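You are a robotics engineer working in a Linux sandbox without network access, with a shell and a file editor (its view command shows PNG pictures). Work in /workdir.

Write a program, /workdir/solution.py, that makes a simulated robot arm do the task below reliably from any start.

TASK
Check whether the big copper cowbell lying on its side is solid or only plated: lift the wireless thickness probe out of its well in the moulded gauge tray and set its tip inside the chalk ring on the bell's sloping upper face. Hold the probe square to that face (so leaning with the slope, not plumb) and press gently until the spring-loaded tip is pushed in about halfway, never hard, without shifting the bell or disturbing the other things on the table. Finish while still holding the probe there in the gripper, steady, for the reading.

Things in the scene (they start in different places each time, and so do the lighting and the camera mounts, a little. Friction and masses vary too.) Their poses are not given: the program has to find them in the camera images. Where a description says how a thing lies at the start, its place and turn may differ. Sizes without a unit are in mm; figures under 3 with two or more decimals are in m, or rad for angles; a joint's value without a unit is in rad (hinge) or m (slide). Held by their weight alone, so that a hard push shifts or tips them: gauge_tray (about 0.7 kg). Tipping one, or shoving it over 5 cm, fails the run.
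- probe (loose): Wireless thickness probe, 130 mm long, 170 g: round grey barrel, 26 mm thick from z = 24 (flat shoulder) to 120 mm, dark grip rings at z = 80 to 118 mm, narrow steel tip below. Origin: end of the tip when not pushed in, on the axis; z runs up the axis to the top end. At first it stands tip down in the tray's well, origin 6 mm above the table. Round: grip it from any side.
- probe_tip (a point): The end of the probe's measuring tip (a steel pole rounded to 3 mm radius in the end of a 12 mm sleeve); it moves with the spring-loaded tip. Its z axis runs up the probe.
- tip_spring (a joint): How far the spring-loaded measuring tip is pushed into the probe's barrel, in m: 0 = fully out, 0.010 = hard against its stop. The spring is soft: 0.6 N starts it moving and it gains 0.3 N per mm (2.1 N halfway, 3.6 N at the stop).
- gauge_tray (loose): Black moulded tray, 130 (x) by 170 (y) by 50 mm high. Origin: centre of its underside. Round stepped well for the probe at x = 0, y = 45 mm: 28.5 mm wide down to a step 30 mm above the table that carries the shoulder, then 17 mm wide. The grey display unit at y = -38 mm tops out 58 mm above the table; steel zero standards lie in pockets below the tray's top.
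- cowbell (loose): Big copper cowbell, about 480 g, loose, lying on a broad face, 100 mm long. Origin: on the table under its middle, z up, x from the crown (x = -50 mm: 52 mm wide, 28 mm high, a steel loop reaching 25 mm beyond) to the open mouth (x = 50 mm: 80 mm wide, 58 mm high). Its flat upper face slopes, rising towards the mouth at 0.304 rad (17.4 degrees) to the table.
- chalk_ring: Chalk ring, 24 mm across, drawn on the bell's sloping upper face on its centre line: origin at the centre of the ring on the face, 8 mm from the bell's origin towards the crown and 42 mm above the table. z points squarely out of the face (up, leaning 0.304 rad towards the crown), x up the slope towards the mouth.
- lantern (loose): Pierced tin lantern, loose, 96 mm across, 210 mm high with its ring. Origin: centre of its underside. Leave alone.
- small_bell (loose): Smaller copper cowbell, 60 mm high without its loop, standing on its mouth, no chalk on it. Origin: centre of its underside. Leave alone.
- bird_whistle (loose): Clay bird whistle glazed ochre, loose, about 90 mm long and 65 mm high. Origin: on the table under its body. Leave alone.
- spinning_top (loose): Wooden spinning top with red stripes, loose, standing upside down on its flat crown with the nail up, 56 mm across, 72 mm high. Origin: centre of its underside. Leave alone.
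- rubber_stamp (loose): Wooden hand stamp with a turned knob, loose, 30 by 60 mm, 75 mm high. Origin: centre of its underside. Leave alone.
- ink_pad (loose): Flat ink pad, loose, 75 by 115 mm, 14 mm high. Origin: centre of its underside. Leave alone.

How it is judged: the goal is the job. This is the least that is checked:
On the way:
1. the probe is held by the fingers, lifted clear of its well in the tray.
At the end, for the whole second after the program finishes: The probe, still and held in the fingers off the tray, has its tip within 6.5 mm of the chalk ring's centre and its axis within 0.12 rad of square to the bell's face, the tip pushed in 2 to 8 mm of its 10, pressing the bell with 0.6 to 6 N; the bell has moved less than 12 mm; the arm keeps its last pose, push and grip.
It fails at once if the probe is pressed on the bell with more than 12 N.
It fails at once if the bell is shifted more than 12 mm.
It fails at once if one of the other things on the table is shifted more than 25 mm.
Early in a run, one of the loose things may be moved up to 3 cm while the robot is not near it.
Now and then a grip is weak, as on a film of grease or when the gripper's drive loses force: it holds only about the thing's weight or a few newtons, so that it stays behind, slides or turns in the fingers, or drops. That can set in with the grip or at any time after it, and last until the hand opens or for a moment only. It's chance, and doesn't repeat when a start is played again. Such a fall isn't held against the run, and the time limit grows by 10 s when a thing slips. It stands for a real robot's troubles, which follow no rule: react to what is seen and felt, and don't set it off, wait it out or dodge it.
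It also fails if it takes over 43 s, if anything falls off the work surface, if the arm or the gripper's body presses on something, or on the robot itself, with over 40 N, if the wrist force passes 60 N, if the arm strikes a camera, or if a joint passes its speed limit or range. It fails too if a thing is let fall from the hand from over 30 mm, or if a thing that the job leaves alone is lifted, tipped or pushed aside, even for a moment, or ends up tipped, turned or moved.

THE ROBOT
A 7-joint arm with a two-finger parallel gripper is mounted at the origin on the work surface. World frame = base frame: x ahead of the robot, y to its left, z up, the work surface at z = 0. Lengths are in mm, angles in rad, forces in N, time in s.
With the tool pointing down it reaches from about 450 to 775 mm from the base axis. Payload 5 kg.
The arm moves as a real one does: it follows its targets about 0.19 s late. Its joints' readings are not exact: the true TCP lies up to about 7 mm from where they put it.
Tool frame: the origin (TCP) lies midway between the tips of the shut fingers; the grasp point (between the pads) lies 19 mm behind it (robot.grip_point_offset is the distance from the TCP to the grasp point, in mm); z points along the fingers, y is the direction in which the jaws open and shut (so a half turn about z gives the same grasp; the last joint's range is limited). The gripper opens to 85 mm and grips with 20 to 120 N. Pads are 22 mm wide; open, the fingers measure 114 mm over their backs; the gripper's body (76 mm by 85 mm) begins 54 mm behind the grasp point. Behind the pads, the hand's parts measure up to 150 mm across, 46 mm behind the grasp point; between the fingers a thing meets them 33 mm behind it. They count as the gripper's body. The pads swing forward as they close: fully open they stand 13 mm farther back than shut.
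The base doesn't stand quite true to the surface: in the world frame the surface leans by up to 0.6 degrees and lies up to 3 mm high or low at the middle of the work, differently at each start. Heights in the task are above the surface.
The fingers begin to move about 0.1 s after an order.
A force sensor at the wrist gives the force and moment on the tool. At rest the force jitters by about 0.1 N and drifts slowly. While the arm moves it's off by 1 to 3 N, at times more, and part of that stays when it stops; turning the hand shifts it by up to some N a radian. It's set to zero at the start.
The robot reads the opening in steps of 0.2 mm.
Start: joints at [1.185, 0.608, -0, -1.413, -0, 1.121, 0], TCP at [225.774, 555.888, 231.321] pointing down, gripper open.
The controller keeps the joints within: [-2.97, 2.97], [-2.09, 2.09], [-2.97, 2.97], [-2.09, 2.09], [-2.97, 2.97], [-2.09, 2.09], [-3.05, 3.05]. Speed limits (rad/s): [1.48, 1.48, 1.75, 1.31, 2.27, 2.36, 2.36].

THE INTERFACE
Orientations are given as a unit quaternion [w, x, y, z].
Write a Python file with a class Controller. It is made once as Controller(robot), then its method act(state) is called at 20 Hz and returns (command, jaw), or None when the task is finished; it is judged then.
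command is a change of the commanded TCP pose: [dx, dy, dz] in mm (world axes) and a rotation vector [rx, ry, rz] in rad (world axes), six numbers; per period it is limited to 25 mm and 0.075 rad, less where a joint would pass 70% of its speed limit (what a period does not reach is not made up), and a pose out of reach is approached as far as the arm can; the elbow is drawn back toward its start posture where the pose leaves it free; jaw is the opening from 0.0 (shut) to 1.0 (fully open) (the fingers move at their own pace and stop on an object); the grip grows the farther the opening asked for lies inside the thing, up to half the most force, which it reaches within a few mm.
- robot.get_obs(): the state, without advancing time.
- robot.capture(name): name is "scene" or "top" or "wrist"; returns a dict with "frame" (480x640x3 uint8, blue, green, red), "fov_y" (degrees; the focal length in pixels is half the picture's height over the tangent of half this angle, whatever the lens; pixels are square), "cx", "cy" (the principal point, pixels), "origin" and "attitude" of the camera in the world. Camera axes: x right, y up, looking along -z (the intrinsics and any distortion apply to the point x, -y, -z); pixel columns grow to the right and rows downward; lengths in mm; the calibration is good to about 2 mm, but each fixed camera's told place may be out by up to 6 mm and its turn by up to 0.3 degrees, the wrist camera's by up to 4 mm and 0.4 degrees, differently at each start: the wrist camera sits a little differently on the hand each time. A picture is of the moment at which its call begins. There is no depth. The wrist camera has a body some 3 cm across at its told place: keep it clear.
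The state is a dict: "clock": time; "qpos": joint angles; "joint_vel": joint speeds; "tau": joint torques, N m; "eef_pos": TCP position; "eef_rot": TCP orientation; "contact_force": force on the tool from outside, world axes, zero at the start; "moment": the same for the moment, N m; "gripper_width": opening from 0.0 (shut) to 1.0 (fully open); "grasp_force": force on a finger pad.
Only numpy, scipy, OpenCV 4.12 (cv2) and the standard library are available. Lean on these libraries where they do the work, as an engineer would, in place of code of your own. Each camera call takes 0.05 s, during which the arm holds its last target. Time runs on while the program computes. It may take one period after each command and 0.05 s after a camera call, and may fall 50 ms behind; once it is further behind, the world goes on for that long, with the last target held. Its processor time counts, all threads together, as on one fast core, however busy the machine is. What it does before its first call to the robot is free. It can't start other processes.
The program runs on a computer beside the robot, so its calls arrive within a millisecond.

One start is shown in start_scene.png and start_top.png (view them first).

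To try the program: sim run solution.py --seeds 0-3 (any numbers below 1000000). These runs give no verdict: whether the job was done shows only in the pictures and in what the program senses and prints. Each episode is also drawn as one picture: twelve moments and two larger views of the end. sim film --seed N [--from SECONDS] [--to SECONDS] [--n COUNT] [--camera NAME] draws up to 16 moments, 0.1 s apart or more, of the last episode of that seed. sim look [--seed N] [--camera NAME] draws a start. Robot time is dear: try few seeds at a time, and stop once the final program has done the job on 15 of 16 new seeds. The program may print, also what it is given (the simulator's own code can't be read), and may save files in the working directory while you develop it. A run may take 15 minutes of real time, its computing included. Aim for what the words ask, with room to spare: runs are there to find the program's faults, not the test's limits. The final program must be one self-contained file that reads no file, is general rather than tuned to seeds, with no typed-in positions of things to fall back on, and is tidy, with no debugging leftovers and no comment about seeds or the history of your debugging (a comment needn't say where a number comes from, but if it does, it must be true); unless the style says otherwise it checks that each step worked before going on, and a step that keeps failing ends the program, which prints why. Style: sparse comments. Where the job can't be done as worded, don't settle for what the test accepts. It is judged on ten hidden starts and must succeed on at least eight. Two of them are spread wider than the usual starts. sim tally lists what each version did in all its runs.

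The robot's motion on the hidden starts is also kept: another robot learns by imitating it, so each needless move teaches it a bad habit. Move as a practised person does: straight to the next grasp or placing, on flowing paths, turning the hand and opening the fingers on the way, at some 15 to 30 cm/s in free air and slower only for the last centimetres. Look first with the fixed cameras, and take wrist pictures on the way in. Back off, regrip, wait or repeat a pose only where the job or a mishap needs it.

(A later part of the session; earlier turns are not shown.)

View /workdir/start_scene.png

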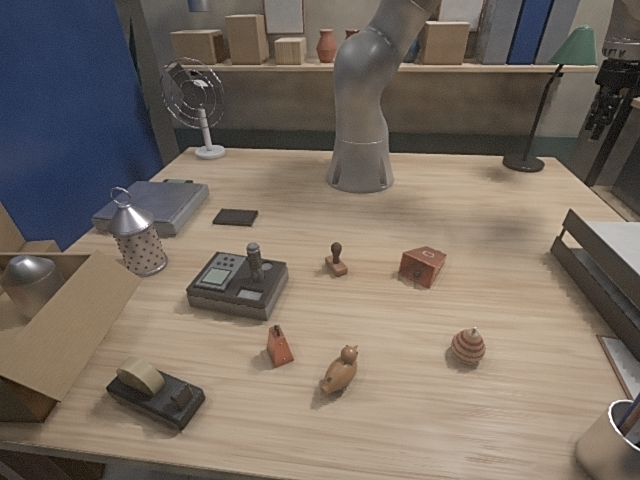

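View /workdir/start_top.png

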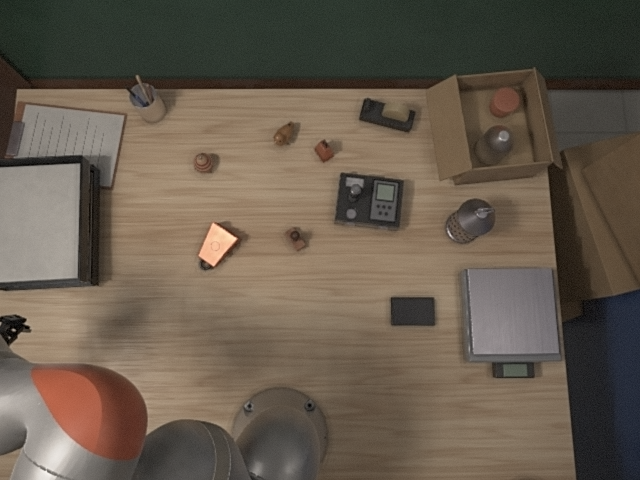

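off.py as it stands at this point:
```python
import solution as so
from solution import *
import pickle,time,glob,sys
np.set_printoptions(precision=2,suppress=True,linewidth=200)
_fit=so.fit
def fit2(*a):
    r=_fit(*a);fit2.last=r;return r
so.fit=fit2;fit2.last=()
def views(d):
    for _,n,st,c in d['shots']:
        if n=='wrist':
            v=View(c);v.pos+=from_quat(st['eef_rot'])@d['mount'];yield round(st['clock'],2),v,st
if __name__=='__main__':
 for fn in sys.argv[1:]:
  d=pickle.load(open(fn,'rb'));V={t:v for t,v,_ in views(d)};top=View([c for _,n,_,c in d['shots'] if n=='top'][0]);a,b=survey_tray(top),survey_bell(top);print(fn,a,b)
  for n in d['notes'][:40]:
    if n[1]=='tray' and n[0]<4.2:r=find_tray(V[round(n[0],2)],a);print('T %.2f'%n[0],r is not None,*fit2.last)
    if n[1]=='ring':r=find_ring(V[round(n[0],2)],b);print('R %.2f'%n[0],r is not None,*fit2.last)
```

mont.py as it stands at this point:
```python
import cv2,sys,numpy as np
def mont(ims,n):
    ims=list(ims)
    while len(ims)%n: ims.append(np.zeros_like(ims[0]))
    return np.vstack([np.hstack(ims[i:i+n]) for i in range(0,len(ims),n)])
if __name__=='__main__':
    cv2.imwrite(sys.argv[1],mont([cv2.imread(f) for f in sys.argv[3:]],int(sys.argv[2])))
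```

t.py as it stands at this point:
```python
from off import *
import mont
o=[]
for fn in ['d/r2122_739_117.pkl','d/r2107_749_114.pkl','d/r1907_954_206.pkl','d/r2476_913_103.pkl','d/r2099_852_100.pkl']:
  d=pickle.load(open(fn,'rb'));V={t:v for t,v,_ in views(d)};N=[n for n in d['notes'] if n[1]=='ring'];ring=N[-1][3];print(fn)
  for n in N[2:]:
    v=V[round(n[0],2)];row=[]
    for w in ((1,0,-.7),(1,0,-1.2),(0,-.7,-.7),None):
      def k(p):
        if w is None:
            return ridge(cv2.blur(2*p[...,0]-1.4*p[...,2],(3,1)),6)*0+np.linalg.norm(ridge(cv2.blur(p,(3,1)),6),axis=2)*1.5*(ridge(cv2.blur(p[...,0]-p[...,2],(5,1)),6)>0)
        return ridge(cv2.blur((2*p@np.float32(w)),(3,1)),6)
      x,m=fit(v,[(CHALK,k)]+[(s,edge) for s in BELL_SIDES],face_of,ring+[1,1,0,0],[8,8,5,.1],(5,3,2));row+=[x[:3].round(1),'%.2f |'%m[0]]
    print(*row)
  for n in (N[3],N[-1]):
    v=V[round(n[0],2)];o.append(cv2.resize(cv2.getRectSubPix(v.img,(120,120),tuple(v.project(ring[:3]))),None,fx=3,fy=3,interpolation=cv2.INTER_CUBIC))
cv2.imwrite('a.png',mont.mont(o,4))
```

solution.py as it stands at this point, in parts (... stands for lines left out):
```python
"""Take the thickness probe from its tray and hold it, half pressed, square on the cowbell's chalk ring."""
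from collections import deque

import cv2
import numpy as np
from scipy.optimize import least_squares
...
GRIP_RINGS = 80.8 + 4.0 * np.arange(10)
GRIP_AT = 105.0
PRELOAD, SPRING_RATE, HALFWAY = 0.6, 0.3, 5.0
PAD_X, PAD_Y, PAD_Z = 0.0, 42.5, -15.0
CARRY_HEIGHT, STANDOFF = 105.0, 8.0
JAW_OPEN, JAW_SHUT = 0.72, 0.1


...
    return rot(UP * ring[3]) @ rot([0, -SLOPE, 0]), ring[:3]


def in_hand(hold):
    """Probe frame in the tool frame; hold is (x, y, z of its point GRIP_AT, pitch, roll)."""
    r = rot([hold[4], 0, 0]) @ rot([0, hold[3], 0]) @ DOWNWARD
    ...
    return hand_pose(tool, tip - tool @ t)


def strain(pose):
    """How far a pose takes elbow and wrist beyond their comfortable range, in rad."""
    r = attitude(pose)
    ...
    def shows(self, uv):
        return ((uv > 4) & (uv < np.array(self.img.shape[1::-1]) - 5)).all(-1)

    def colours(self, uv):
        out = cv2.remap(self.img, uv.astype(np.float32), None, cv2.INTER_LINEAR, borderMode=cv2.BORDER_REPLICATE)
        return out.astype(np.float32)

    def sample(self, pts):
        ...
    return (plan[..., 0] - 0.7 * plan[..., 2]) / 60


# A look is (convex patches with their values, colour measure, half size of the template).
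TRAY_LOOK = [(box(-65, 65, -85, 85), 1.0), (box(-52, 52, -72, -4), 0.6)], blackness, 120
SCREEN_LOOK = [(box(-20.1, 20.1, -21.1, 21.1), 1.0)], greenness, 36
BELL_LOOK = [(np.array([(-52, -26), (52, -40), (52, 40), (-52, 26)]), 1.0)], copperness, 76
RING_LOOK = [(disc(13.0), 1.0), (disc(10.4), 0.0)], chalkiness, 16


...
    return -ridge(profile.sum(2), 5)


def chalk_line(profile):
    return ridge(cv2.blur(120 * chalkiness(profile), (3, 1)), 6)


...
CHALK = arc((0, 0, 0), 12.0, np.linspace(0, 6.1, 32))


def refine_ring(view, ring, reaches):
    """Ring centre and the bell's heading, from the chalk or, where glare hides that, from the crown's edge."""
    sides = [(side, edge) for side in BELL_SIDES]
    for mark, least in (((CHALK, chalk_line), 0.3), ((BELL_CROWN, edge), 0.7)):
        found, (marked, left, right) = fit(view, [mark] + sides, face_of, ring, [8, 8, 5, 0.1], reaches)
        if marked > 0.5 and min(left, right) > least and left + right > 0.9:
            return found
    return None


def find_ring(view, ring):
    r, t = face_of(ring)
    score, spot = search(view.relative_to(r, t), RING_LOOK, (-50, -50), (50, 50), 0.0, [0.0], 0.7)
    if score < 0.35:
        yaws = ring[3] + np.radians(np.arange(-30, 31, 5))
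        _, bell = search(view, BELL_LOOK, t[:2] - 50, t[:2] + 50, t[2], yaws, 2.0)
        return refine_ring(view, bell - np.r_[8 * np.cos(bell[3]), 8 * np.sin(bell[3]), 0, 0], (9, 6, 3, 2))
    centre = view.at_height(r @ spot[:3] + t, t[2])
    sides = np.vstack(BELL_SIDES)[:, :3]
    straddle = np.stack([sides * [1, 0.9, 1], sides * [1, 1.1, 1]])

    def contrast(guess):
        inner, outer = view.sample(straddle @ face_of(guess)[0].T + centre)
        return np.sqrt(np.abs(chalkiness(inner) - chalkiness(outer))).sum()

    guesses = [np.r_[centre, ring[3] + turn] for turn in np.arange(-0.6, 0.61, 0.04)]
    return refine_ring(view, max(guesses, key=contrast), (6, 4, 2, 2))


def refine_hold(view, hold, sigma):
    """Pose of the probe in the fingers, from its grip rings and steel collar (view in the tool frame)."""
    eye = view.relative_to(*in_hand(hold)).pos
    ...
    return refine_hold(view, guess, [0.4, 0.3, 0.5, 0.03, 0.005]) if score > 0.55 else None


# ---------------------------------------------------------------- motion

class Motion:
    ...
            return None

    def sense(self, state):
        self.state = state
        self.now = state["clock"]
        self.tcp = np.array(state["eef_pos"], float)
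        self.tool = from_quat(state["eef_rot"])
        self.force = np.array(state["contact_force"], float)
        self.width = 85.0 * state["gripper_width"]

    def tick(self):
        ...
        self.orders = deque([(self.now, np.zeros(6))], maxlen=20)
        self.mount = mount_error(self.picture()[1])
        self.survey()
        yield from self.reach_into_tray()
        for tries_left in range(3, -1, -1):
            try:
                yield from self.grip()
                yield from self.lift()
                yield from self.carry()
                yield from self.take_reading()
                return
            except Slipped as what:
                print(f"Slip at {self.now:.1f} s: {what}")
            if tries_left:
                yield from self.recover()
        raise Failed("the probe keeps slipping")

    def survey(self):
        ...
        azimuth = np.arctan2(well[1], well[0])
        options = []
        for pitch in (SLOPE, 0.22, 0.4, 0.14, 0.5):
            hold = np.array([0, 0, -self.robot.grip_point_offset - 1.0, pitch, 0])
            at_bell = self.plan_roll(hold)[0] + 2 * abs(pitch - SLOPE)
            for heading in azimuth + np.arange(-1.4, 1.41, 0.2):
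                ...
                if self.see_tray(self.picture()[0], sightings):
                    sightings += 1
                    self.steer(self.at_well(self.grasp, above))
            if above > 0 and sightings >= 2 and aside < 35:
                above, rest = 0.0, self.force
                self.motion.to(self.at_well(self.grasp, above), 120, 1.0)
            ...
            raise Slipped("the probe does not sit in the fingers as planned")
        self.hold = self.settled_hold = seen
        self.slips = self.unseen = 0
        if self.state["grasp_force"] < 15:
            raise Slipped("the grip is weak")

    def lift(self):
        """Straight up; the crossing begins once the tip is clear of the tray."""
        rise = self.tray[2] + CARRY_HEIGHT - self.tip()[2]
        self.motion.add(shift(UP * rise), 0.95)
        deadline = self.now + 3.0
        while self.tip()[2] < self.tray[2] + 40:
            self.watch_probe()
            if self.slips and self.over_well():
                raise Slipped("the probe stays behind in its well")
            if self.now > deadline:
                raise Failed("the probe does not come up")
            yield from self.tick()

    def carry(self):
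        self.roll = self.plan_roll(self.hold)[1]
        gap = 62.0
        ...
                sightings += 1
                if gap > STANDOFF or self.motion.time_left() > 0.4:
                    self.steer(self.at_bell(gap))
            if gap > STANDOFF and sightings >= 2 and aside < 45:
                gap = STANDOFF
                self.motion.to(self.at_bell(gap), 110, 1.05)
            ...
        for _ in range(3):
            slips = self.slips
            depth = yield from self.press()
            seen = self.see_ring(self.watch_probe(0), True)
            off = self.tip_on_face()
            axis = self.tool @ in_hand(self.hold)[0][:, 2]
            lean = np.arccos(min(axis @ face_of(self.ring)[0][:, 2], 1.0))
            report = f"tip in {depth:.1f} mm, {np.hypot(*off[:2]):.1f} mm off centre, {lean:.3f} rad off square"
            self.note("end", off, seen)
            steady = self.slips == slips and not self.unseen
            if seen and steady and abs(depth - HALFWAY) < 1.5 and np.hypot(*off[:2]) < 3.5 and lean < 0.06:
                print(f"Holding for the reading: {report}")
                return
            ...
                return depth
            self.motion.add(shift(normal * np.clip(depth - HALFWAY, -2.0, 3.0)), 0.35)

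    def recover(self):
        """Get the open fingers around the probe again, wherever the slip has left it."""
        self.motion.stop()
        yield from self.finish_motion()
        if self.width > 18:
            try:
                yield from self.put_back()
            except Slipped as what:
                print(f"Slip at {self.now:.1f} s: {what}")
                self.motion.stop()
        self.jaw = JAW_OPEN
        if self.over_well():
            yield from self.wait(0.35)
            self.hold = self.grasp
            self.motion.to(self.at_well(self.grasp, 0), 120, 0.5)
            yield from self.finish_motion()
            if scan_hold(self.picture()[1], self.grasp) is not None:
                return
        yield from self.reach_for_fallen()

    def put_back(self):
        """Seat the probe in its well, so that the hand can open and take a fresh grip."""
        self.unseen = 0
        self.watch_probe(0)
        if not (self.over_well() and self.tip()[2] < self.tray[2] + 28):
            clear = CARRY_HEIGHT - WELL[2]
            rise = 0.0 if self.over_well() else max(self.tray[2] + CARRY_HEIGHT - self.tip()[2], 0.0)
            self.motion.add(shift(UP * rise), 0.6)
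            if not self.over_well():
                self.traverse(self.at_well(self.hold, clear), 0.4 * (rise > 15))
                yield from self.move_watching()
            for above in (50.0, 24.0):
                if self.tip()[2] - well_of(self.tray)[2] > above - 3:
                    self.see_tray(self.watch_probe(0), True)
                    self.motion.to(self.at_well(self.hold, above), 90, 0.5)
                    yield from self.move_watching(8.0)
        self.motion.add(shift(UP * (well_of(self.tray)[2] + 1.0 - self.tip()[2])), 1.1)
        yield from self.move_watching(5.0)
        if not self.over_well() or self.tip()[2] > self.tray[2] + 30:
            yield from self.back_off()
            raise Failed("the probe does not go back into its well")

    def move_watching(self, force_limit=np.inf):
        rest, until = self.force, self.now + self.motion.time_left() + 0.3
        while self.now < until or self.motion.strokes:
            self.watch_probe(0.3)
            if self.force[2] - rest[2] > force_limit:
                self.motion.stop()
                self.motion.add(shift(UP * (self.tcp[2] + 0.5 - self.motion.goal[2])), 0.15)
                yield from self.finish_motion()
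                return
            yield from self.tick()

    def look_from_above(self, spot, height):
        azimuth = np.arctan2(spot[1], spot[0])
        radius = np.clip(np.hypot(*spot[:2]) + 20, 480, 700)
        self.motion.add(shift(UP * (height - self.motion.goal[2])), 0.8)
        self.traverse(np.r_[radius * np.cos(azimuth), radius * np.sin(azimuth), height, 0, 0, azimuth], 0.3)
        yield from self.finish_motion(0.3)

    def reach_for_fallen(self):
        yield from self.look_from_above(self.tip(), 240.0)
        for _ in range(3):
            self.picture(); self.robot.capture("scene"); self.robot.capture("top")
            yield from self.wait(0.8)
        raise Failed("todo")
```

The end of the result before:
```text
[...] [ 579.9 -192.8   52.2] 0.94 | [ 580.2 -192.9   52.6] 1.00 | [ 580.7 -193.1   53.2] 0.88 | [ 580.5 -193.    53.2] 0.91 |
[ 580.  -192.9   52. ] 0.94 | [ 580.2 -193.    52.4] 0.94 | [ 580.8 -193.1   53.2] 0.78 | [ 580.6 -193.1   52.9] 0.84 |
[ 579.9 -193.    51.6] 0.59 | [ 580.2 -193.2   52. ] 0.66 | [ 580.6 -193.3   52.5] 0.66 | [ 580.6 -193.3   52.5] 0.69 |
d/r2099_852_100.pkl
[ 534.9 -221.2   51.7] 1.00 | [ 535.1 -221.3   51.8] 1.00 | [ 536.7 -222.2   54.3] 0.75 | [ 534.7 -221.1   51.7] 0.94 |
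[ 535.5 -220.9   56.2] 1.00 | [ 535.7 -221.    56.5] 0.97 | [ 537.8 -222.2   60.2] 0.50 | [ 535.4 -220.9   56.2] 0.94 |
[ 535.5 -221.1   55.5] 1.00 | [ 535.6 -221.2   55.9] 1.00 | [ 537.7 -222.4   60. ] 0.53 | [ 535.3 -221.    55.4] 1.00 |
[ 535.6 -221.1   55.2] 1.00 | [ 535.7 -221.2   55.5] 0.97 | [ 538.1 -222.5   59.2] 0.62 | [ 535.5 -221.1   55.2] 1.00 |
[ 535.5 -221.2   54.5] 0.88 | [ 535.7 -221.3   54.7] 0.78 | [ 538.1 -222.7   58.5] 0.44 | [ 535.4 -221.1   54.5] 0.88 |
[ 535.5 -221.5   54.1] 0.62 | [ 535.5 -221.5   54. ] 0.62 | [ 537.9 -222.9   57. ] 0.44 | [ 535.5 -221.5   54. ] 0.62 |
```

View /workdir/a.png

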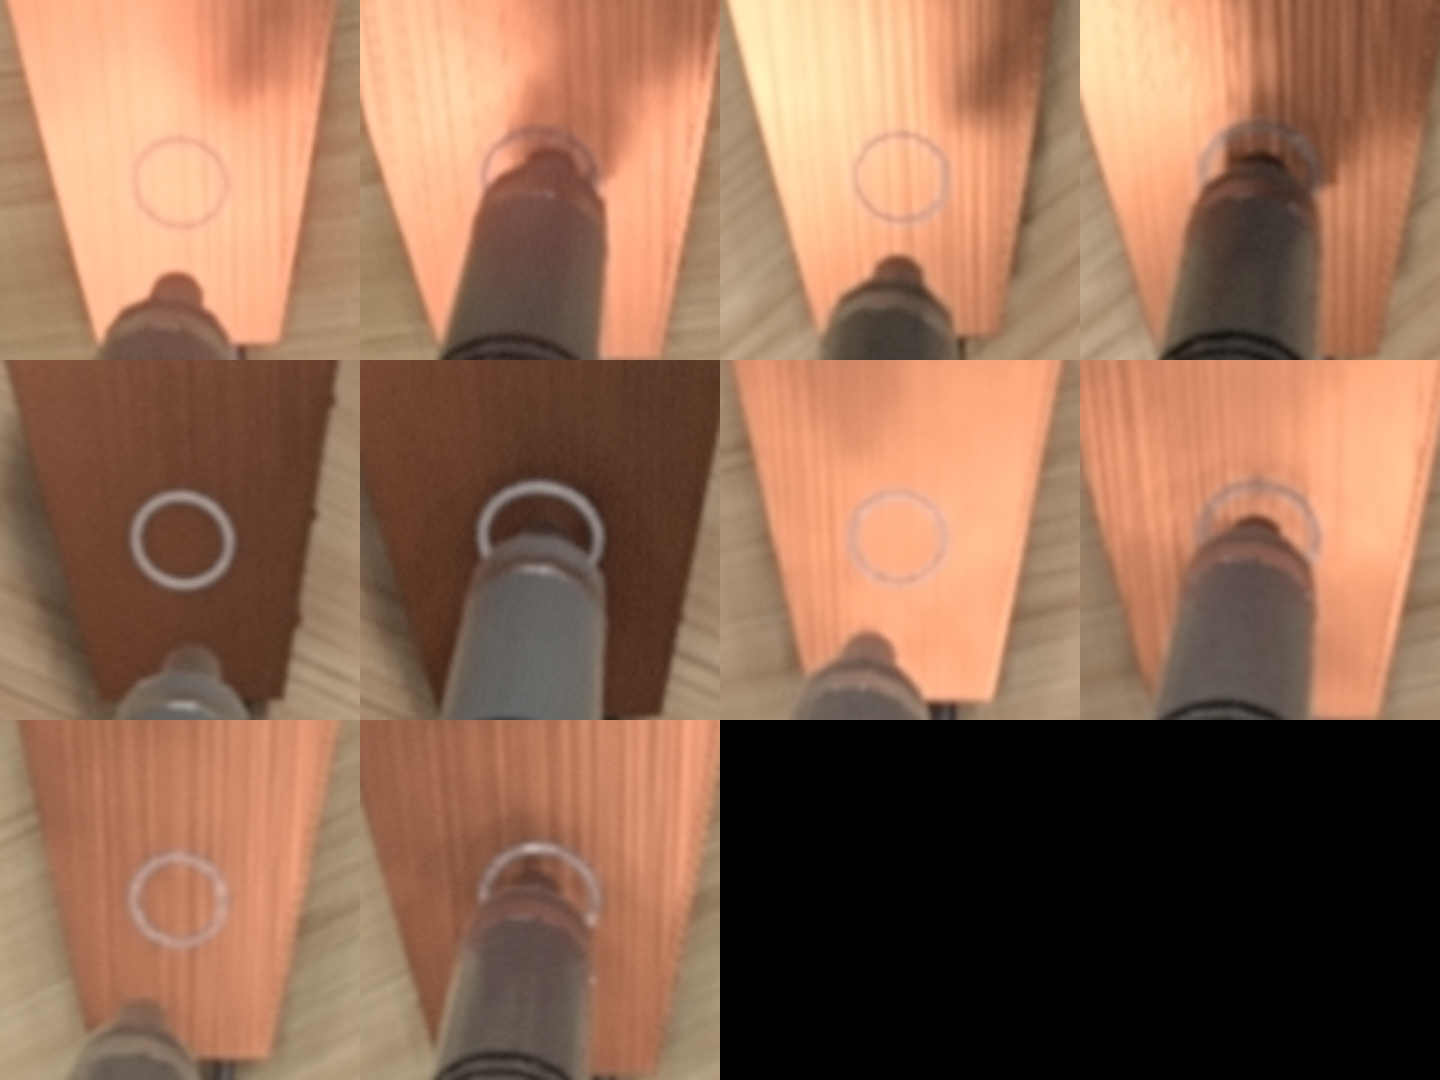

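```bash
cd /workdir; python3 - <<'E'
s=open('solution.py').read()
def rep(a,b):
    global s
    assert s.count(a)==1,(s.count(a),a)
    s=s.replace(a,b)
def between(a,b,new):
    global s
    i=s.index(a);j=s.index(b,i) if b else len(s);s=s[:i]+new+s[j:]
rep("105.0, 8.0","105.0, 9.0")
rep("JAW_OPEN, JAW_SHUT = 0.72, 0.1","JAW_OPEN, JAW_AJAR, JAW_SHUT = 0.72, 0.55, 0.1\nFIRM_GRIP = 15.0")
rep('self.state["grasp_force"] < 15','self.squeeze < FIRM_GRIP')
rep("        self.state = state\n","")
rep('''        self.width = 85.0''','''        self.squeeze = state["grasp_force"]\n        self.width = 85.0''')
rep("# A look is",'''def dullness(plan):
    return -plan[..., 1:].mean(-1) / 60


def greyness(plan):
    p, table = plan + 8, table_colour(plan) + 8
    warmth = np.log(p[..., 2] / p[..., 0]) / np.log(table[2] / table[0])
    return np.clip(1.3 * (0.85 - warmth), 0, 1) * np.clip((p[..., 1] / table[1] - 0.2) / 0.15, 0, 1)


def clutter(plan):
    p = np.log((plan + 8) / (table_colour(plan) + 8))
    return (np.abs(p[..., 2] - p[..., 0]) > 0.22) | (np.abs(p[..., 2] - p[..., 1]) > 0.12) | (p[..., 1] < -0.8)


# A look is''')
rep("RING_LOOK = [(disc(13.0), 1.0), (disc(10.4), 0.0)], chalkiness, 16","""RING_LOOKS = [([(disc(13.0), 1.0), (disc(10.6), 0.0)], measure, 16) for measure in (chalkiness, dullness)]
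BARREL_LOOK = [(box(-54, 54, -12, 12), 1.0)], greyness, 64""")
rep('''def chalk_line(profile):
    return ridge(cv2.blur(120 * chalkiness(profile), (3, 1)), 6)''','''def chalk_on_copper(profile):
    return ridge(cv2.blur(120 * chalkiness(profile), (3, 1)), 6)


def chalk_on_glare(profile):
    return ridge(cv2.blur(160 * dullness(profile), (3, 1)), 6)''')
between("def refine_ring","    centre = view.at_height",'''def refine_ring(view, ring, reaches):
    """Ring centre and the bell's heading, from the chalk or, where that is washed out, from the crown's edge."""
    def attempt(mark):
        return fit(view, [mark] + [(side, edge) for side in BELL_SIDES], face_of, ring, [8, 8, 5, 0.1], reaches)

    found, matched = max((attempt((CHALK, kind)) for kind in (chalk_on_copper, chalk_on_glare)),
                         key=lambda f: 3 * f[1][0] + f[1][1:].sum())
    if matched[0] > 0.45 and matched[1:].min() > 0.3 and matched.sum() > 1.8:
        return found
    found, matched = attempt((BELL_CROWN, edge))
    return found if matched.min() > 0.7 else None


def find_ring(view, ring):
    r, t = face_of(ring)
    face = view.relative_to(r, t)
    score, spot = max((search(face, look, (-50, -50), (50, 50), 0.0, [0.0], 0.7) for look in RING_LOOKS),
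                      key=lambda f: f[0])
    if score < 0.3:
        yaws = ring[3] + np.radians(np.arange(-30, 31, 5))
        bell = search(view, BELL_LOOK, t[:2] - 50, t[:2] + 50, t[2], yaws, 2.0)[1]
        return refine_ring(view, np.r_[bell[:3] + rot(UP * bell[3])[:, 0] * RING[0], bell[3]], (9, 6, 3, 2))
''')
rep('''        return np.sqrt(np.abs(chalkiness(inner) - chalkiness(outer))).sum()''','''        return np.sqrt(np.linalg.norm(inner - outer, axis=1)).sum()''')
between("def refine_hold","# ---------------------------------------------------------------- motion",'''def probe_marks(view, r, t):
    """The camera's side of the grip rings and of the two edges of the steel collar."""
    eye = (view.pos - t) @ r
    facing = np.arctan2(eye[1], eye[0])
    rings = np.vstack([arc(UP * z, 13.2, facing + np.linspace(-0.9, 0.9, 7)) for z in GRIP_RINGS])
    collar = np.vstack([arc(UP * z, 13.0, facing + np.linspace(-1.0, 1.0, 16)) for z in (37.8, 27.0)])
    return facing, [(rings, dark_line), (collar, edge)]


def match_stripes(view, r, t, least, most):
    """Correlation with the grip rings' pattern, and how far towards the tip it lies from this probe pose."""
    step = 0.4
    z = np.arange(70, 121, step)
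    pattern = -np.cos(np.pi / 2 * (z - GRIP_RINGS[0])) * (np.abs(z - GRIP_RINGS.mean()) < 20)
    slides = np.arange(least, most, step)
    heights = z[0] - slides[-1] + step * np.arange(len(z) + len(slides) - 1)
    eye = (view.pos - t) @ r
    a, h = np.meshgrid(np.arctan2(eye[1], eye[0]) + np.linspace(-0.6, 0.6, 7), heights)
    strip = np.log(view.sample(np.dstack([13.2 * np.cos(a), 13.2 * np.sin(a), h]) @ r.T + t).mean((1, 2)) + 10)
    strip = strip[:, None] - cv2.blur(strip[:, None], (1, 11))
    score = cv2.matchTemplate(np.float32(strip), np.float32(pattern[:, None]), cv2.TM_CCOEFF_NORMED)[::-1, 0]
    return score.max(), slides[np.argmax(score)]


def refine_hold(view, hold, sigma):
    hold, matched = fit(view, probe_marks(view, *in_hand(hold))[1], in_hand, hold, sigma, (3, 2))
    return hold if matched[0] > 0.6 else None


def find_hold(view, hold):
    """Pose of the probe in the fingers, which it may have slid or turned in (view in the tool frame)."""
    axis = in_hand(hold)[0][:, 2]
    pivot = hold[:3] - axis * ((hold[:3] + PAD_MIDDLE * UP) @ axis)
    found = []
    for turn in np.arange(-0.48, 0.49, 0.04):
        r, t = in_hand(np.r_[pivot, hold[3] + turn, hold[4]])
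        score, slide = match_stripes(view, r, t, -14, 40)
        found.append((score - 0.1 * abs(turn), np.r_[pivot - slide * r[:, 2], hold[3] + turn, hold[4]]))
    score, guess = max(found, key=lambda f: f[0])
    return refine_hold(view, guess, [0.4, 0.3, 0.5, 0.03, 0.005]) if score > 0.55 else None


def find_lying(view, spot, ground, radius):
    """Pose of the probe lying on the table within this distance of a spot."""
    yaws = np.radians(np.arange(0, 180, 5))
    score, bar = search(view, BARREL_LOOK, spot[:2] - radius, spot[:2] + radius, ground + 13, yaws, 2.5)
    if score < 0.45:
        return None
    found = []
    for yaw in (bar[3], bar[3] + np.pi):
        r, t = lying(np.r_[bar[:3], yaw])
        for rise in (-8, -4, 0, 4, 8):
            middle = view.at_height(bar[:3], bar[2] + rise)
            score, slide = match_stripes(view, r, t + middle - bar[:3], -16, 16)
            found.append((score, np.r_[middle - slide * r[:, 2], yaw]))
    score, guess = max(found, key=lambda f: f[0])
    facing, parts = probe_marks(view, *lying(guess))
    for side in (facing - 1.53, facing + 1.53):
        x, y = 13 * np.cos(side), 13 * np.sin(side)
        parts.append((segment((x, y, 26), (x, y, 124), 12), edge))
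    pose, matched = fit(view, parts, lying, guess, [3, 3, 3, 0.1], (2, 2, 2))
    return pose if score > 0.4 and matched[0] > 0.4 and matched[2:].mean() > 0.35 else None


''')
rep("PAD_Z = 0.0, 42.5, -15.0","PAD_Z = 0.0, 42.5, -15.0\nPAD_MIDDLE = 19.7")
rep("-self.robot.grip_point_offset - 1.0","-PAD_MIDDLE")
s=s.replace("scan_hold","find_hold")
rep("def in_hand(hold):",'''def lying(x):
    """Frame of a probe lying level; x is the middle of its barrel and the heading from tip to top."""
    r = rot(UP * x[3]) @ np.array([[0.0, 0.0, 1.0], [0.0, -1.0, 0.0], [1.0, 0.0, 0.0]])
    return r, x[:3] - 76.0 * r[:, 2]


def in_hand(hold):''')
rep("def strain(pose):",'''def low_hold(pitch, at):
    """Hold on a lying probe, at this height on its barrel, that keeps the fingertips just off the table."""
    crossing = UP * (11 * abs(np.cos(pitch)) - 8.5) / np.sin(pitch)
    return np.r_[crossing + (at - GRIP_AT) * np.array([np.sin(pitch), 0, np.cos(pitch)]), pitch, 0]


def strain(pose):''')
between("    def lift(self)","    def carry",'''    def lift(self):
        """Straight up; the crossing begins once the tip will clear what stands around it."""
        clear = self.tray[2] + (40 if self.over_well() else 70)
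        self.motion.add(shift(UP * (self.tray[2] + CARRY_HEIGHT - self.tip()[2])), 0.95)
        deadline = self.now + 3.0
        while self.tip()[2] < clear:
            self.watch_probe()
            if self.over_well() and (self.slips or self.squeeze < FIRM_GRIP):
                raise Slipped("the grip gives way over the well")
            if self.now > deadline:
                raise Failed("the probe does not come up")
            yield from self.tick()

''')
rep("sightings >= 2 and aside < 45:","sightings >= 2 and aside < 45 and self.motion.time_left() < 0.6:")
rep("sightings >= 2 and aside < 35:","sightings >= 2 and aside < 35 and self.motion.time_left() < 0.6:")
rep('''            seen = self.see_ring(self.watch_probe(0), True)
            off = self.tip_on_face()
''','''            view = self.watch_probe(0)
            seen = self.see_ring(view, True)
            self.note("raw", self.tip_on_face())
            if seen and abs(depth - HALFWAY) < 1.5 and abs(self.tip_on_face()[2] + depth) < 6:
                # Touch tells the ring's distance along the line of sight better than the picture does.
                sight = self.ring[:3] - view.pos
                self.ring[:3] += sight * (self.tip_on_face()[2] + depth) / (sight @ face_of(self.ring)[0][:, 2])
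            off = self.tip_on_face()
''')
rep('''            steady = self.slips == slips and not self.unseen
            if seen and steady and abs(depth - HALFWAY) < 1.5 and np.hypot(*off[:2]) < 3.5 and lean < 0.06:''','''            steady = seen and self.slips == slips and not self.unseen
            if steady and max(abs(depth - HALFWAY), abs(off[2] + depth)) < 1.5 and np.hypot(*off[:2]) < 4 and lean < 0.06:''')
between("    def recover(self)",None,'''    def recover(self):
        """Get the open fingers around the probe again, wherever the slip has left it."""
        self.motion.stop()
        yield from self.finish_motion(0.1)
        if self.width > 18 and self.tip()[2] < self.tray[2] + 25 and not self.over_well():
            self.unseen = 0
        elif self.width > 18:
            try:
                yield from self.put_back()
            except Slipped as what:
                print(f"Slip at {self.now:.1f} s: {what}")
                self.motion.stop()
        self.jaw = JAW_OPEN if self.over_well() else JAW_AJAR
        yield from self.wait(0.3)
        if self.over_well():
            self.hold = self.grasp
            self.motion.to(self.at_well(self.grasp, 0), 120, 0.4)
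            yield from self.finish_motion()
            if find_hold(self.picture()[1], self.grasp) is not None:
                return
        fallen = yield from self.look_for_fallen()
        if fallen is not None:
            yield from self.reach_for_fallen(*fallen)
            return
        yield from self.reach_into_tray()
        if find_hold(self.picture()[1], self.grasp) is None:
            raise Failed("the dropped probe is neither in its well nor flat on the table in view")

    def put_back(self):
        """Seat the probe in its well, so that the hand can open and take a fresh grip."""
        self.unseen = 0
        self.watch_probe(0)
        if not self.over_well():
            rise = max(self.tray[2] + CARRY_HEIGHT - self.tip()[2], 0.0)
            self.motion.add(shift(UP * rise), 0.7)
            self.traverse(self.at_well(self.hold, CARRY_HEIGHT - WELL[2]), 0.45 * (rise > 15))
            yield from self.move_watching()
        for above in (52.0, 24.0):
            if self.tip()[2] - well_of(self.tray)[2] > above - 3:
                self.see_tray(self.watch_probe(0), True)
                self.motion.to(self.at_well(self.hold, above), 90, 0.5)
                yield from self.move_watching(6.0)
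        left = self.tip()[2] - well_of(self.tray)[2] - 1.5
        if left > 3:
            self.motion.add(shift(-UP * left), 0.4 + left / 25)
            yield from self.move_watching(4.0)
        if not self.over_well() or self.tip()[2] > self.tray[2] + 30:
            yield from self.back_off()
            raise Failed("the probe does not go back into its well")

    def move_watching(self, force_limit=np.inf, holding=True):
        """Finish the planned motion; returns False if it had to stop against something."""
        rest, until = self.force, self.now + self.motion.time_left() + 0.3
        while self.now < until or self.motion.strokes:
            if holding:
                self.watch_probe(0.3)
            if self.force[2] - rest[2] > force_limit:
                self.motion.stop()
                self.motion.add(shift(UP * (self.tcp[2] + 0.5 - self.motion.goal[2])), 0.1)
                yield from self.finish_motion()
                return False
            yield from self.tick()
        return True

    def hop(self, goal, height):
        """Up to a height, across, and down to a pose."""
        rise = max(height - self.motion.goal[2], 0.0)
        self.motion.add(shift(UP * rise), 0.8)
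        delay = 0.55 * (rise > 15)
        duration = self.traverse(np.r_[goal[:2], max(height, goal[2]), goal[3:]], delay)
        self.motion.to(goal, 130, 0.7, max(delay + duration - 0.3, 0.0))
        yield from self.finish_motion(0.35)

    def look_for_fallen(self):
        """Look down where the probe was lost, then between tray and bell, until it is seen lying still."""
        self.jaw = 1.0
        for spot in (self.tip(), (self.tray[:3] + self.ring[:3]) / 2):
            azimuth = np.arctan2(spot[1], spot[0])
            lookout = np.clip(np.hypot(*spot[:2]) - 50, 440, 680) * rot(UP * azimuth)[:2, 0]
            yield from self.hop(np.r_[lookout, 240, 0, 0, azimuth], 200)
            last = None
            for tries in range(12):
                view = self.picture()[0]
                pose = find_lying(view, lookout, self.tray[2], 260)
                if pose is not None and last is not None and np.linalg.norm((pose - last)[:2]) < 3:
                    return pose, view
                if pose is None and last is None and tries > 1:
                    break
                last = pose
                yield from self.wait(0.3)
        return None

    def plan_pickup(self, probe, view):
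        """Best grip on a lying probe that also serves at the bell, and its cost."""
        options = []
        for pitch in (0.8, 0.95, 1.1):
            hold = low_hold(pitch, 96.0)
            if pitch not in self.bell_costs:
                self.bell_costs[pitch] = self.plan_roll(hold)[0]
            options.append((self.bell_costs[pitch] + pickup_cost(hand_for(hold, *lying(probe)), view) + pitch, hold))
        return min(options, key=lambda option: option[0])

    def reach_for_fallen(self, probe, view):
        self.bell_costs = {}
        cost, self.hold = self.plan_pickup(probe, view)
        if cost > 3.5:
            probe = yield from self.lay_better(probe, view)
            self.hold = self.plan_pickup(probe, view)[1]
        yield from self.straddle(probe, lambda pose: hand_for(self.hold, *lying(pose)))

    def straddle(self, probe, hand):
        """Bring the open fingers down around the lying probe, after a closer look; returns its pose."""
        self.jaw = JAW_AJAR
        yield from self.hop(hand(probe) + shift(UP * 65), 125)
        closer = find_lying(self.picture()[0], probe, probe[2] - 13, 40)
        self.note("lying", probe, closer)
        probe = probe if closer is None else closer
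        self.motion.to(hand(probe) + shift(UP * 65), 80)
        self.motion.to(hand(probe) + shift(UP * 6), 100, 0.8, 0.15)
        self.motion.to(hand(probe), 12, 0.9, 0.7)
        if not (yield from self.move_watching(6.0, False)) and self.tcp[2] > hand(probe)[2] + 6:
            yield from self.back_off()
            raise Failed("something is in the way of the fallen probe")
        return probe

    def lay_better(self, probe, view):
        """Take the probe by its middle and lay it on a free spot, turned so that it can be picked up for the job."""
        def hand(pose, grip):
            pitch, at, flip = grip
            r, t = in_hand(low_hold(pitch, at))
            tool = lying(pose)[0] @ r.T
            return hand_pose(tool @ rot(UP * flip), lying(pose)[1] - tool @ t)

        grips = [(np.pi / 2 + lean, at, flip) for lean in (0, -0.3, 0.3) for at in (72, 52, 92) for flip in (0, np.pi)]
        grip = min(grips, key=lambda g: pickup_cost(hand(probe, g), view) + abs(g[0] - np.pi / 2) + abs(g[1] - 72) / 40)
        if strain(hand(probe, grip)) > 0.11:
            raise Failed("the fallen probe lies out of reach")

        def cost(place):
            r, t = lying(place)
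            room = covered(view, t, r[:, 2], r[:, 1], (-20, 180), (-55, 55))
            moved = hand(place, grip) - hand(probe, grip)
            effort = np.linalg.norm(moved[:3]) / 200 + np.linalg.norm(moved[3:]) / 3
            return 30 * room + 20 * strain(hand(place, grip)) + effort

        steps = np.arange(-160, 161, 40)
        places = [probe + [x, y, 0, turn] for x in steps for y in steps for turn in (-1.8, -1.3, -0.7, 0, 0.7, 1.3, 1.8)]
        ranked = sorted(((cost(place), k) for k, place in enumerate(places)))[:60]
        place = places[min(ranked, key=lambda c: c[0] + self.plan_pickup(places[c[1]], view)[0])[1]]
        probe = yield from self.straddle(probe, lambda pose: hand(pose, grip))
        place[2] = probe[2]
        self.jaw = JAW_SHUT
        yield from self.wait(0.45)
        yield from self.hop(hand(place, grip) + shift(UP * 9), 125)
        if self.width < 18:
            raise Slipped("the probe has left the fingers")
        self.motion.to(hand(place, grip) + shift(UP * 2), 12, 0.9)
        yield from self.move_watching(3.0, False)
        self.jaw = JAW_AJAR
        yield from self.wait(0.4)
        return place
''')
rep("# ---------------------------------------------------------------- motion",'''def covered(view, origin, along, across, length, width):
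    """Share of a patch of table that is not seen to be bare."""
    u, v = np.meshgrid(np.linspace(*length, 21), np.linspace(*width, 12))
    uv = view.project(origin + u[..., None] * along + v[..., None] * across)
    return np.mean(~view.shows(uv) | (view.colours(uv, view.clutter) > 0.5))


def pickup_cost(pose, view):
    jaws = attitude(pose)[:, 1]
    in_the_way = sum(covered(view, pose[:3], np.cross(UP, jaws), side * jaws, (-25, 25), (21, 46)) for side in (-1, 1))
    return 20 * max(strain(pose), strain(pose + shift(UP * 100))) + 10 * in_the_way


# ---------------------------------------------------------------- motion''')
rep('''    def colours(self, uv):
        out = cv2.remap(self.img, uv.astype(np.float32), None, cv2.INTER_LINEAR, borderMode=cv2.BORDER_REPLICATE)
        return out.astype(np.float32)''','''    def colours(self, uv, image=None):
        image = self.img if image is None else image
        return np.float32(cv2.remap(image, np.float32(uv), None, cv2.INTER_LINEAR, borderMode=cv2.BORDER_REPLICATE))

    @cached_property
    def clutter(self):
        """Mask of everything that is not bare table."""
        image = np.float32(cv2.blur(self.img, (5, 5)))
        p = np.log((image + 8) / (table_colour(image[:300]) + 8))
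        odd = (np.abs(p[..., 2] - p[..., 0]) > 0.22) | (np.abs(p[..., 2] - p[..., 1]) > 0.12) | (p[..., 1] < -0.8)
        return np.float32(odd)''')
between("def clutter(plan)","# A look is","")
rep("from collections import deque\n","from collections import deque\nfrom functools import cached_property\n")
rep('''        yield from self.reach_into_tray()
        for tries_left in range(3, -1, -1):
            try:
''','''        yield from self.reach_into_tray()
        for attempt in range(5):
            try:
                if attempt:
                    yield from self.recover()
''')
rep('''            if tries_left:
                yield from self.recover()
''','')
rep('''        if self.width > 18 and self.tip()[2] < self.tray[2] + 25 and not self.over_well():
            self.unseen = 0
        elif self.width > 18:
''','''        if self.width > 18 and (self.over_well() or self.tip()[2] > self.tray[2] + 25):
''')
open('solution.py','w').write(s)
E
cat > t.py <<'E'
from off import *
import mont
o=[]
for fn in ('d/r2373_650_96.pkl','d/r2204_703_123.pkl','d/r2470_898_102.pkl'):
    d=pickle.load(open(fn,'rb'));tray=[n for n in d['notes'] if n[1]=='tray'][-1][3]
    for t,v,st in list(views(d))[-3:]:
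        t0=time.time();p=find_lying(v,st['eef_pos'],tray[2],260);print(tray[2],p,fit2.last,time.time()-t0)
    im=v.img.copy()
    if p is not None:
        r,t=lying(p)
        for z in(0,76,130):cv2.circle(im,tuple(v.project(t+r[:,2]*z).astype(int)),2,(0,255,0) if z else (0,0,255),-1)
    o+=[im,cv2.cvtColor((v.clutter*255).astype('u1'),cv2.COLOR_GRAY2BGR)]
cv2.imwrite('a.png',mont.mont(o,2))
E
python3 t.py; python3 off.py d/r*.pkl | grep -v "^T.*True"
```

View /workdir/a.png

```text
7.129357990376856 [491.28  15.89  22.25   0.16] (array([491.28,  15.89,  22.25,   0.16]), array([0.8 , 0.78, 0.75, 0.92])) 0.08789563179016113
7.129357990376856 [491.5   17.17  23.36   0.16] (array([491.5 ,  17.17,  23.36,   0.16]), array([0.8 , 0.78, 0.58, 0.75])) 0.08236479759216309
7.129357990376856 [491.99  16.8   24.27   0.16] (array([491.99,  16.8 ,  24.27,   0.16]), array([0.77, 0.94, 0.58, 0.92])) 0.09066438674926758
6.596705743988386 [442.79 117.91  25.95   3.52] (array([442.79, 117.91,  25.95,   3.52]), array([0.43, 0.53, 0.67, 0.75])) 0.10560035705566406
6.596705743988386 [443.19 118.3   26.93   3.54] (array([443.19, 118.3 ,  26.93,   3.54]), array([0.43, 0.81, 1.  , 0.75])) 0.1007986068725586
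6.596705743988386 None (array([440.58, 117.29,  22.39,   3.53]), array([0.4 , 0.5 , 1.  , 0.75])) 0.10134005546569824
7.753568573196659 [531.41 -75.7   20.07   4.59] (array([531.41, -75.7 ,  20.07,   4.59]), array([1.  , 0.44, 0.5 , 0.92])) 0.08292365074157715
7.753568573196659 [531.5  -75.85  20.97   4.6 ] (array([531.5 , -75.85,  20.97,   4.6 ]), array([1.  , 0.44, 0.42, 0.83])) 0.07487297058105469
7.753568573196659 [531.35 -75.89  20.87   4.6 ] (array([531.35, -75.89,  20.87,   4.6 ]), array([1.  , 0.53, 0.58, 0.83])) 0.07061600685119629
d/r1907_954_206.pkl [504.   -86.     0.    -0.26] [528.69 249.75  42.     0.42]
R 16.85 True [539.82 259.12  44.     0.45] [0.5  0.56 1.  ]
R 17.05 True [539.56 257.25  45.25   0.44] [0.5  0.81 1.  ]
R 17.25 True [536.82 251.16  53.61   0.43] [0.56 0.88 0.81]
R 17.45 True [536.02 251.65  50.85   0.43] [0.56 0.94 0.5 ]
R 17.65 True [541.94 253.64  55.39   0.44] [0.53 1.   0.5 ]
d/r2099_852_100.pkl [568.   174.     0.    -0.44] [ 522.69 -220.75   42.     -0.42]
R 6.15 True [ 534.68 -220.11   55.01   -0.47] [1. 1. 1.]
R 6.35 True [ 534.99 -221.12   53.44   -0.47] [1. 1. 1.]
R 6.55 True [ 536.68 -222.19   53.86   -0.47] [0.75 1.   0.69]
R 6.75 True [ 537.76 -222.17   60.     -0.47] [0.5  0.94 1.  ]
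R 6.95 True [ 537.69 -222.39   59.77   -0.47] [0.53 1.   1.  ]
R 7.15 True [ 532.74 -219.48   51.39   -0.47] [0.59 1.   1.  ]
R 7.35 True [ 538.07 -222.7    58.28   -0.47] [0.44 1.   1.  ]
R 10.05 True [ 537.88 -222.84   56.83   -0.47] [0.44 0.94 1.  ]
d/r2107_749_114.pkl [ 408.   -266.      0.     -0.17] [550.53 248.7   42.    -0.63]
R 7.60 True [561.4  250.93  53.27  -0.66] [0.81 1.   0.75]
R 7.80 True [560.37 251.04  56.07  -0.66] [1.   0.88 1.  ]
R 8.00 True [560.06 252.26  55.23  -0.65] [1. 1. 1.]
R 8.20 True [560.02 252.63  55.25  -0.65] [1.   0.81 1.  ]
R 8.40 True [560.15 252.68  54.84  -0.65] [1. 1. 1.]
R 8.60 True [560.28 252.63  54.65  -0.65] [0.91 0.75 1.  ]
R 8.80 True [560.13 252.83  54.12  -0.65] [0.62 0.75 1.  ]
R 11.45 True [554.1  258.23  44.35  -0.65] [0.22 0.69 0.94]
d/r2122_739_117.pkl [ 524.   -266.      0.      0.44] [510.04 271.84  42.    -0.1 ]
R 7.70 True [524.89 264.05  51.75  -0.15] [1. 1. 1.]
R 7.90 True [524.06 264.55  53.13  -0.15] [1. 1. 1.]
R 8.10 True [523.5  265.49  52.05  -0.14] [1. 1. 1.]
R 8.30 True [523.49 265.82  52.42  -0.14] [1.   0.94 1.  ]
R 8.50 True [523.59 265.88  52.36  -0.15] [1. 1. 1.]
R 8.70 True [523.71 265.91  52.02  -0.14] [0.94 1.   1.  ]
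R 8.90 True [523.73 265.95  51.53  -0.14] [0.84 1.   1.  ]
R 11.75 True [523.76 265.93  50.92  -0.14] [0.47 0.88 1.  ]
d/r2204_703_123.pkl [ 628.   -258.      0.      0.26] [568.07 177.    42.     0.52]
R 7.20 True [575.42 178.88  51.19   0.56] [0.47 0.94 0.88]
R 7.40 True [574.98 179.66  53.48   0.58] [0.34 1.   0.94]
R 7.60 True [574.09 180.48  52.86   0.58] [0.47 0.94 1.  ]
R 7.80 True [567.98 177.98  42.4    0.57] [0.56 0.94 1.  ]
R 8.00 True [568.13 177.74  43.3    0.57] [0.59 0.94 1.  ]
R 8.20 True [573.02 180.9   49.33   0.57] [0.59 0.88 1.  ]
d/r2373_650_96.pkl [628.   174.     0.     0.26] [ 561.17 -222.34   42.     -0.21]
d/r2470_898_102.pkl [544.    86.     0.    -0.35] [ 516.69 -257.25   42.      0.42]
d/r2476_913_103.pkl [616.   266.     0.    -0.09] [ 573.17 -192.34   42.     -0.21]
R 6.45 True [ 580.81 -191.7    55.53   -0.25] [0.75 1.   1.  ]
R 6.65 True [ 580.35 -192.6    54.3    -0.26] [1. 1. 1.]
R 6.85 True [ 580.47 -192.99   53.93   -0.25] [1. 1. 1.]
R 7.05 True [ 580.72 -193.04   53.82   -0.25] [1. 1. 1.]
R 7.25 True [ 580.64 -193.04   53.2    -0.25] [0.97 1.   1.  ]
R 7.45 True [ 580.64 -193.06   53.11   -0.25] [0.88 1.   1.  ]
R 7.65 True [ 580.77 -193.12   53.06   -0.25] [0.78 1.   1.  ]
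R 10.30 True [ 580.61 -193.32   52.39   -0.25] [0.66 1.   0.94]
```

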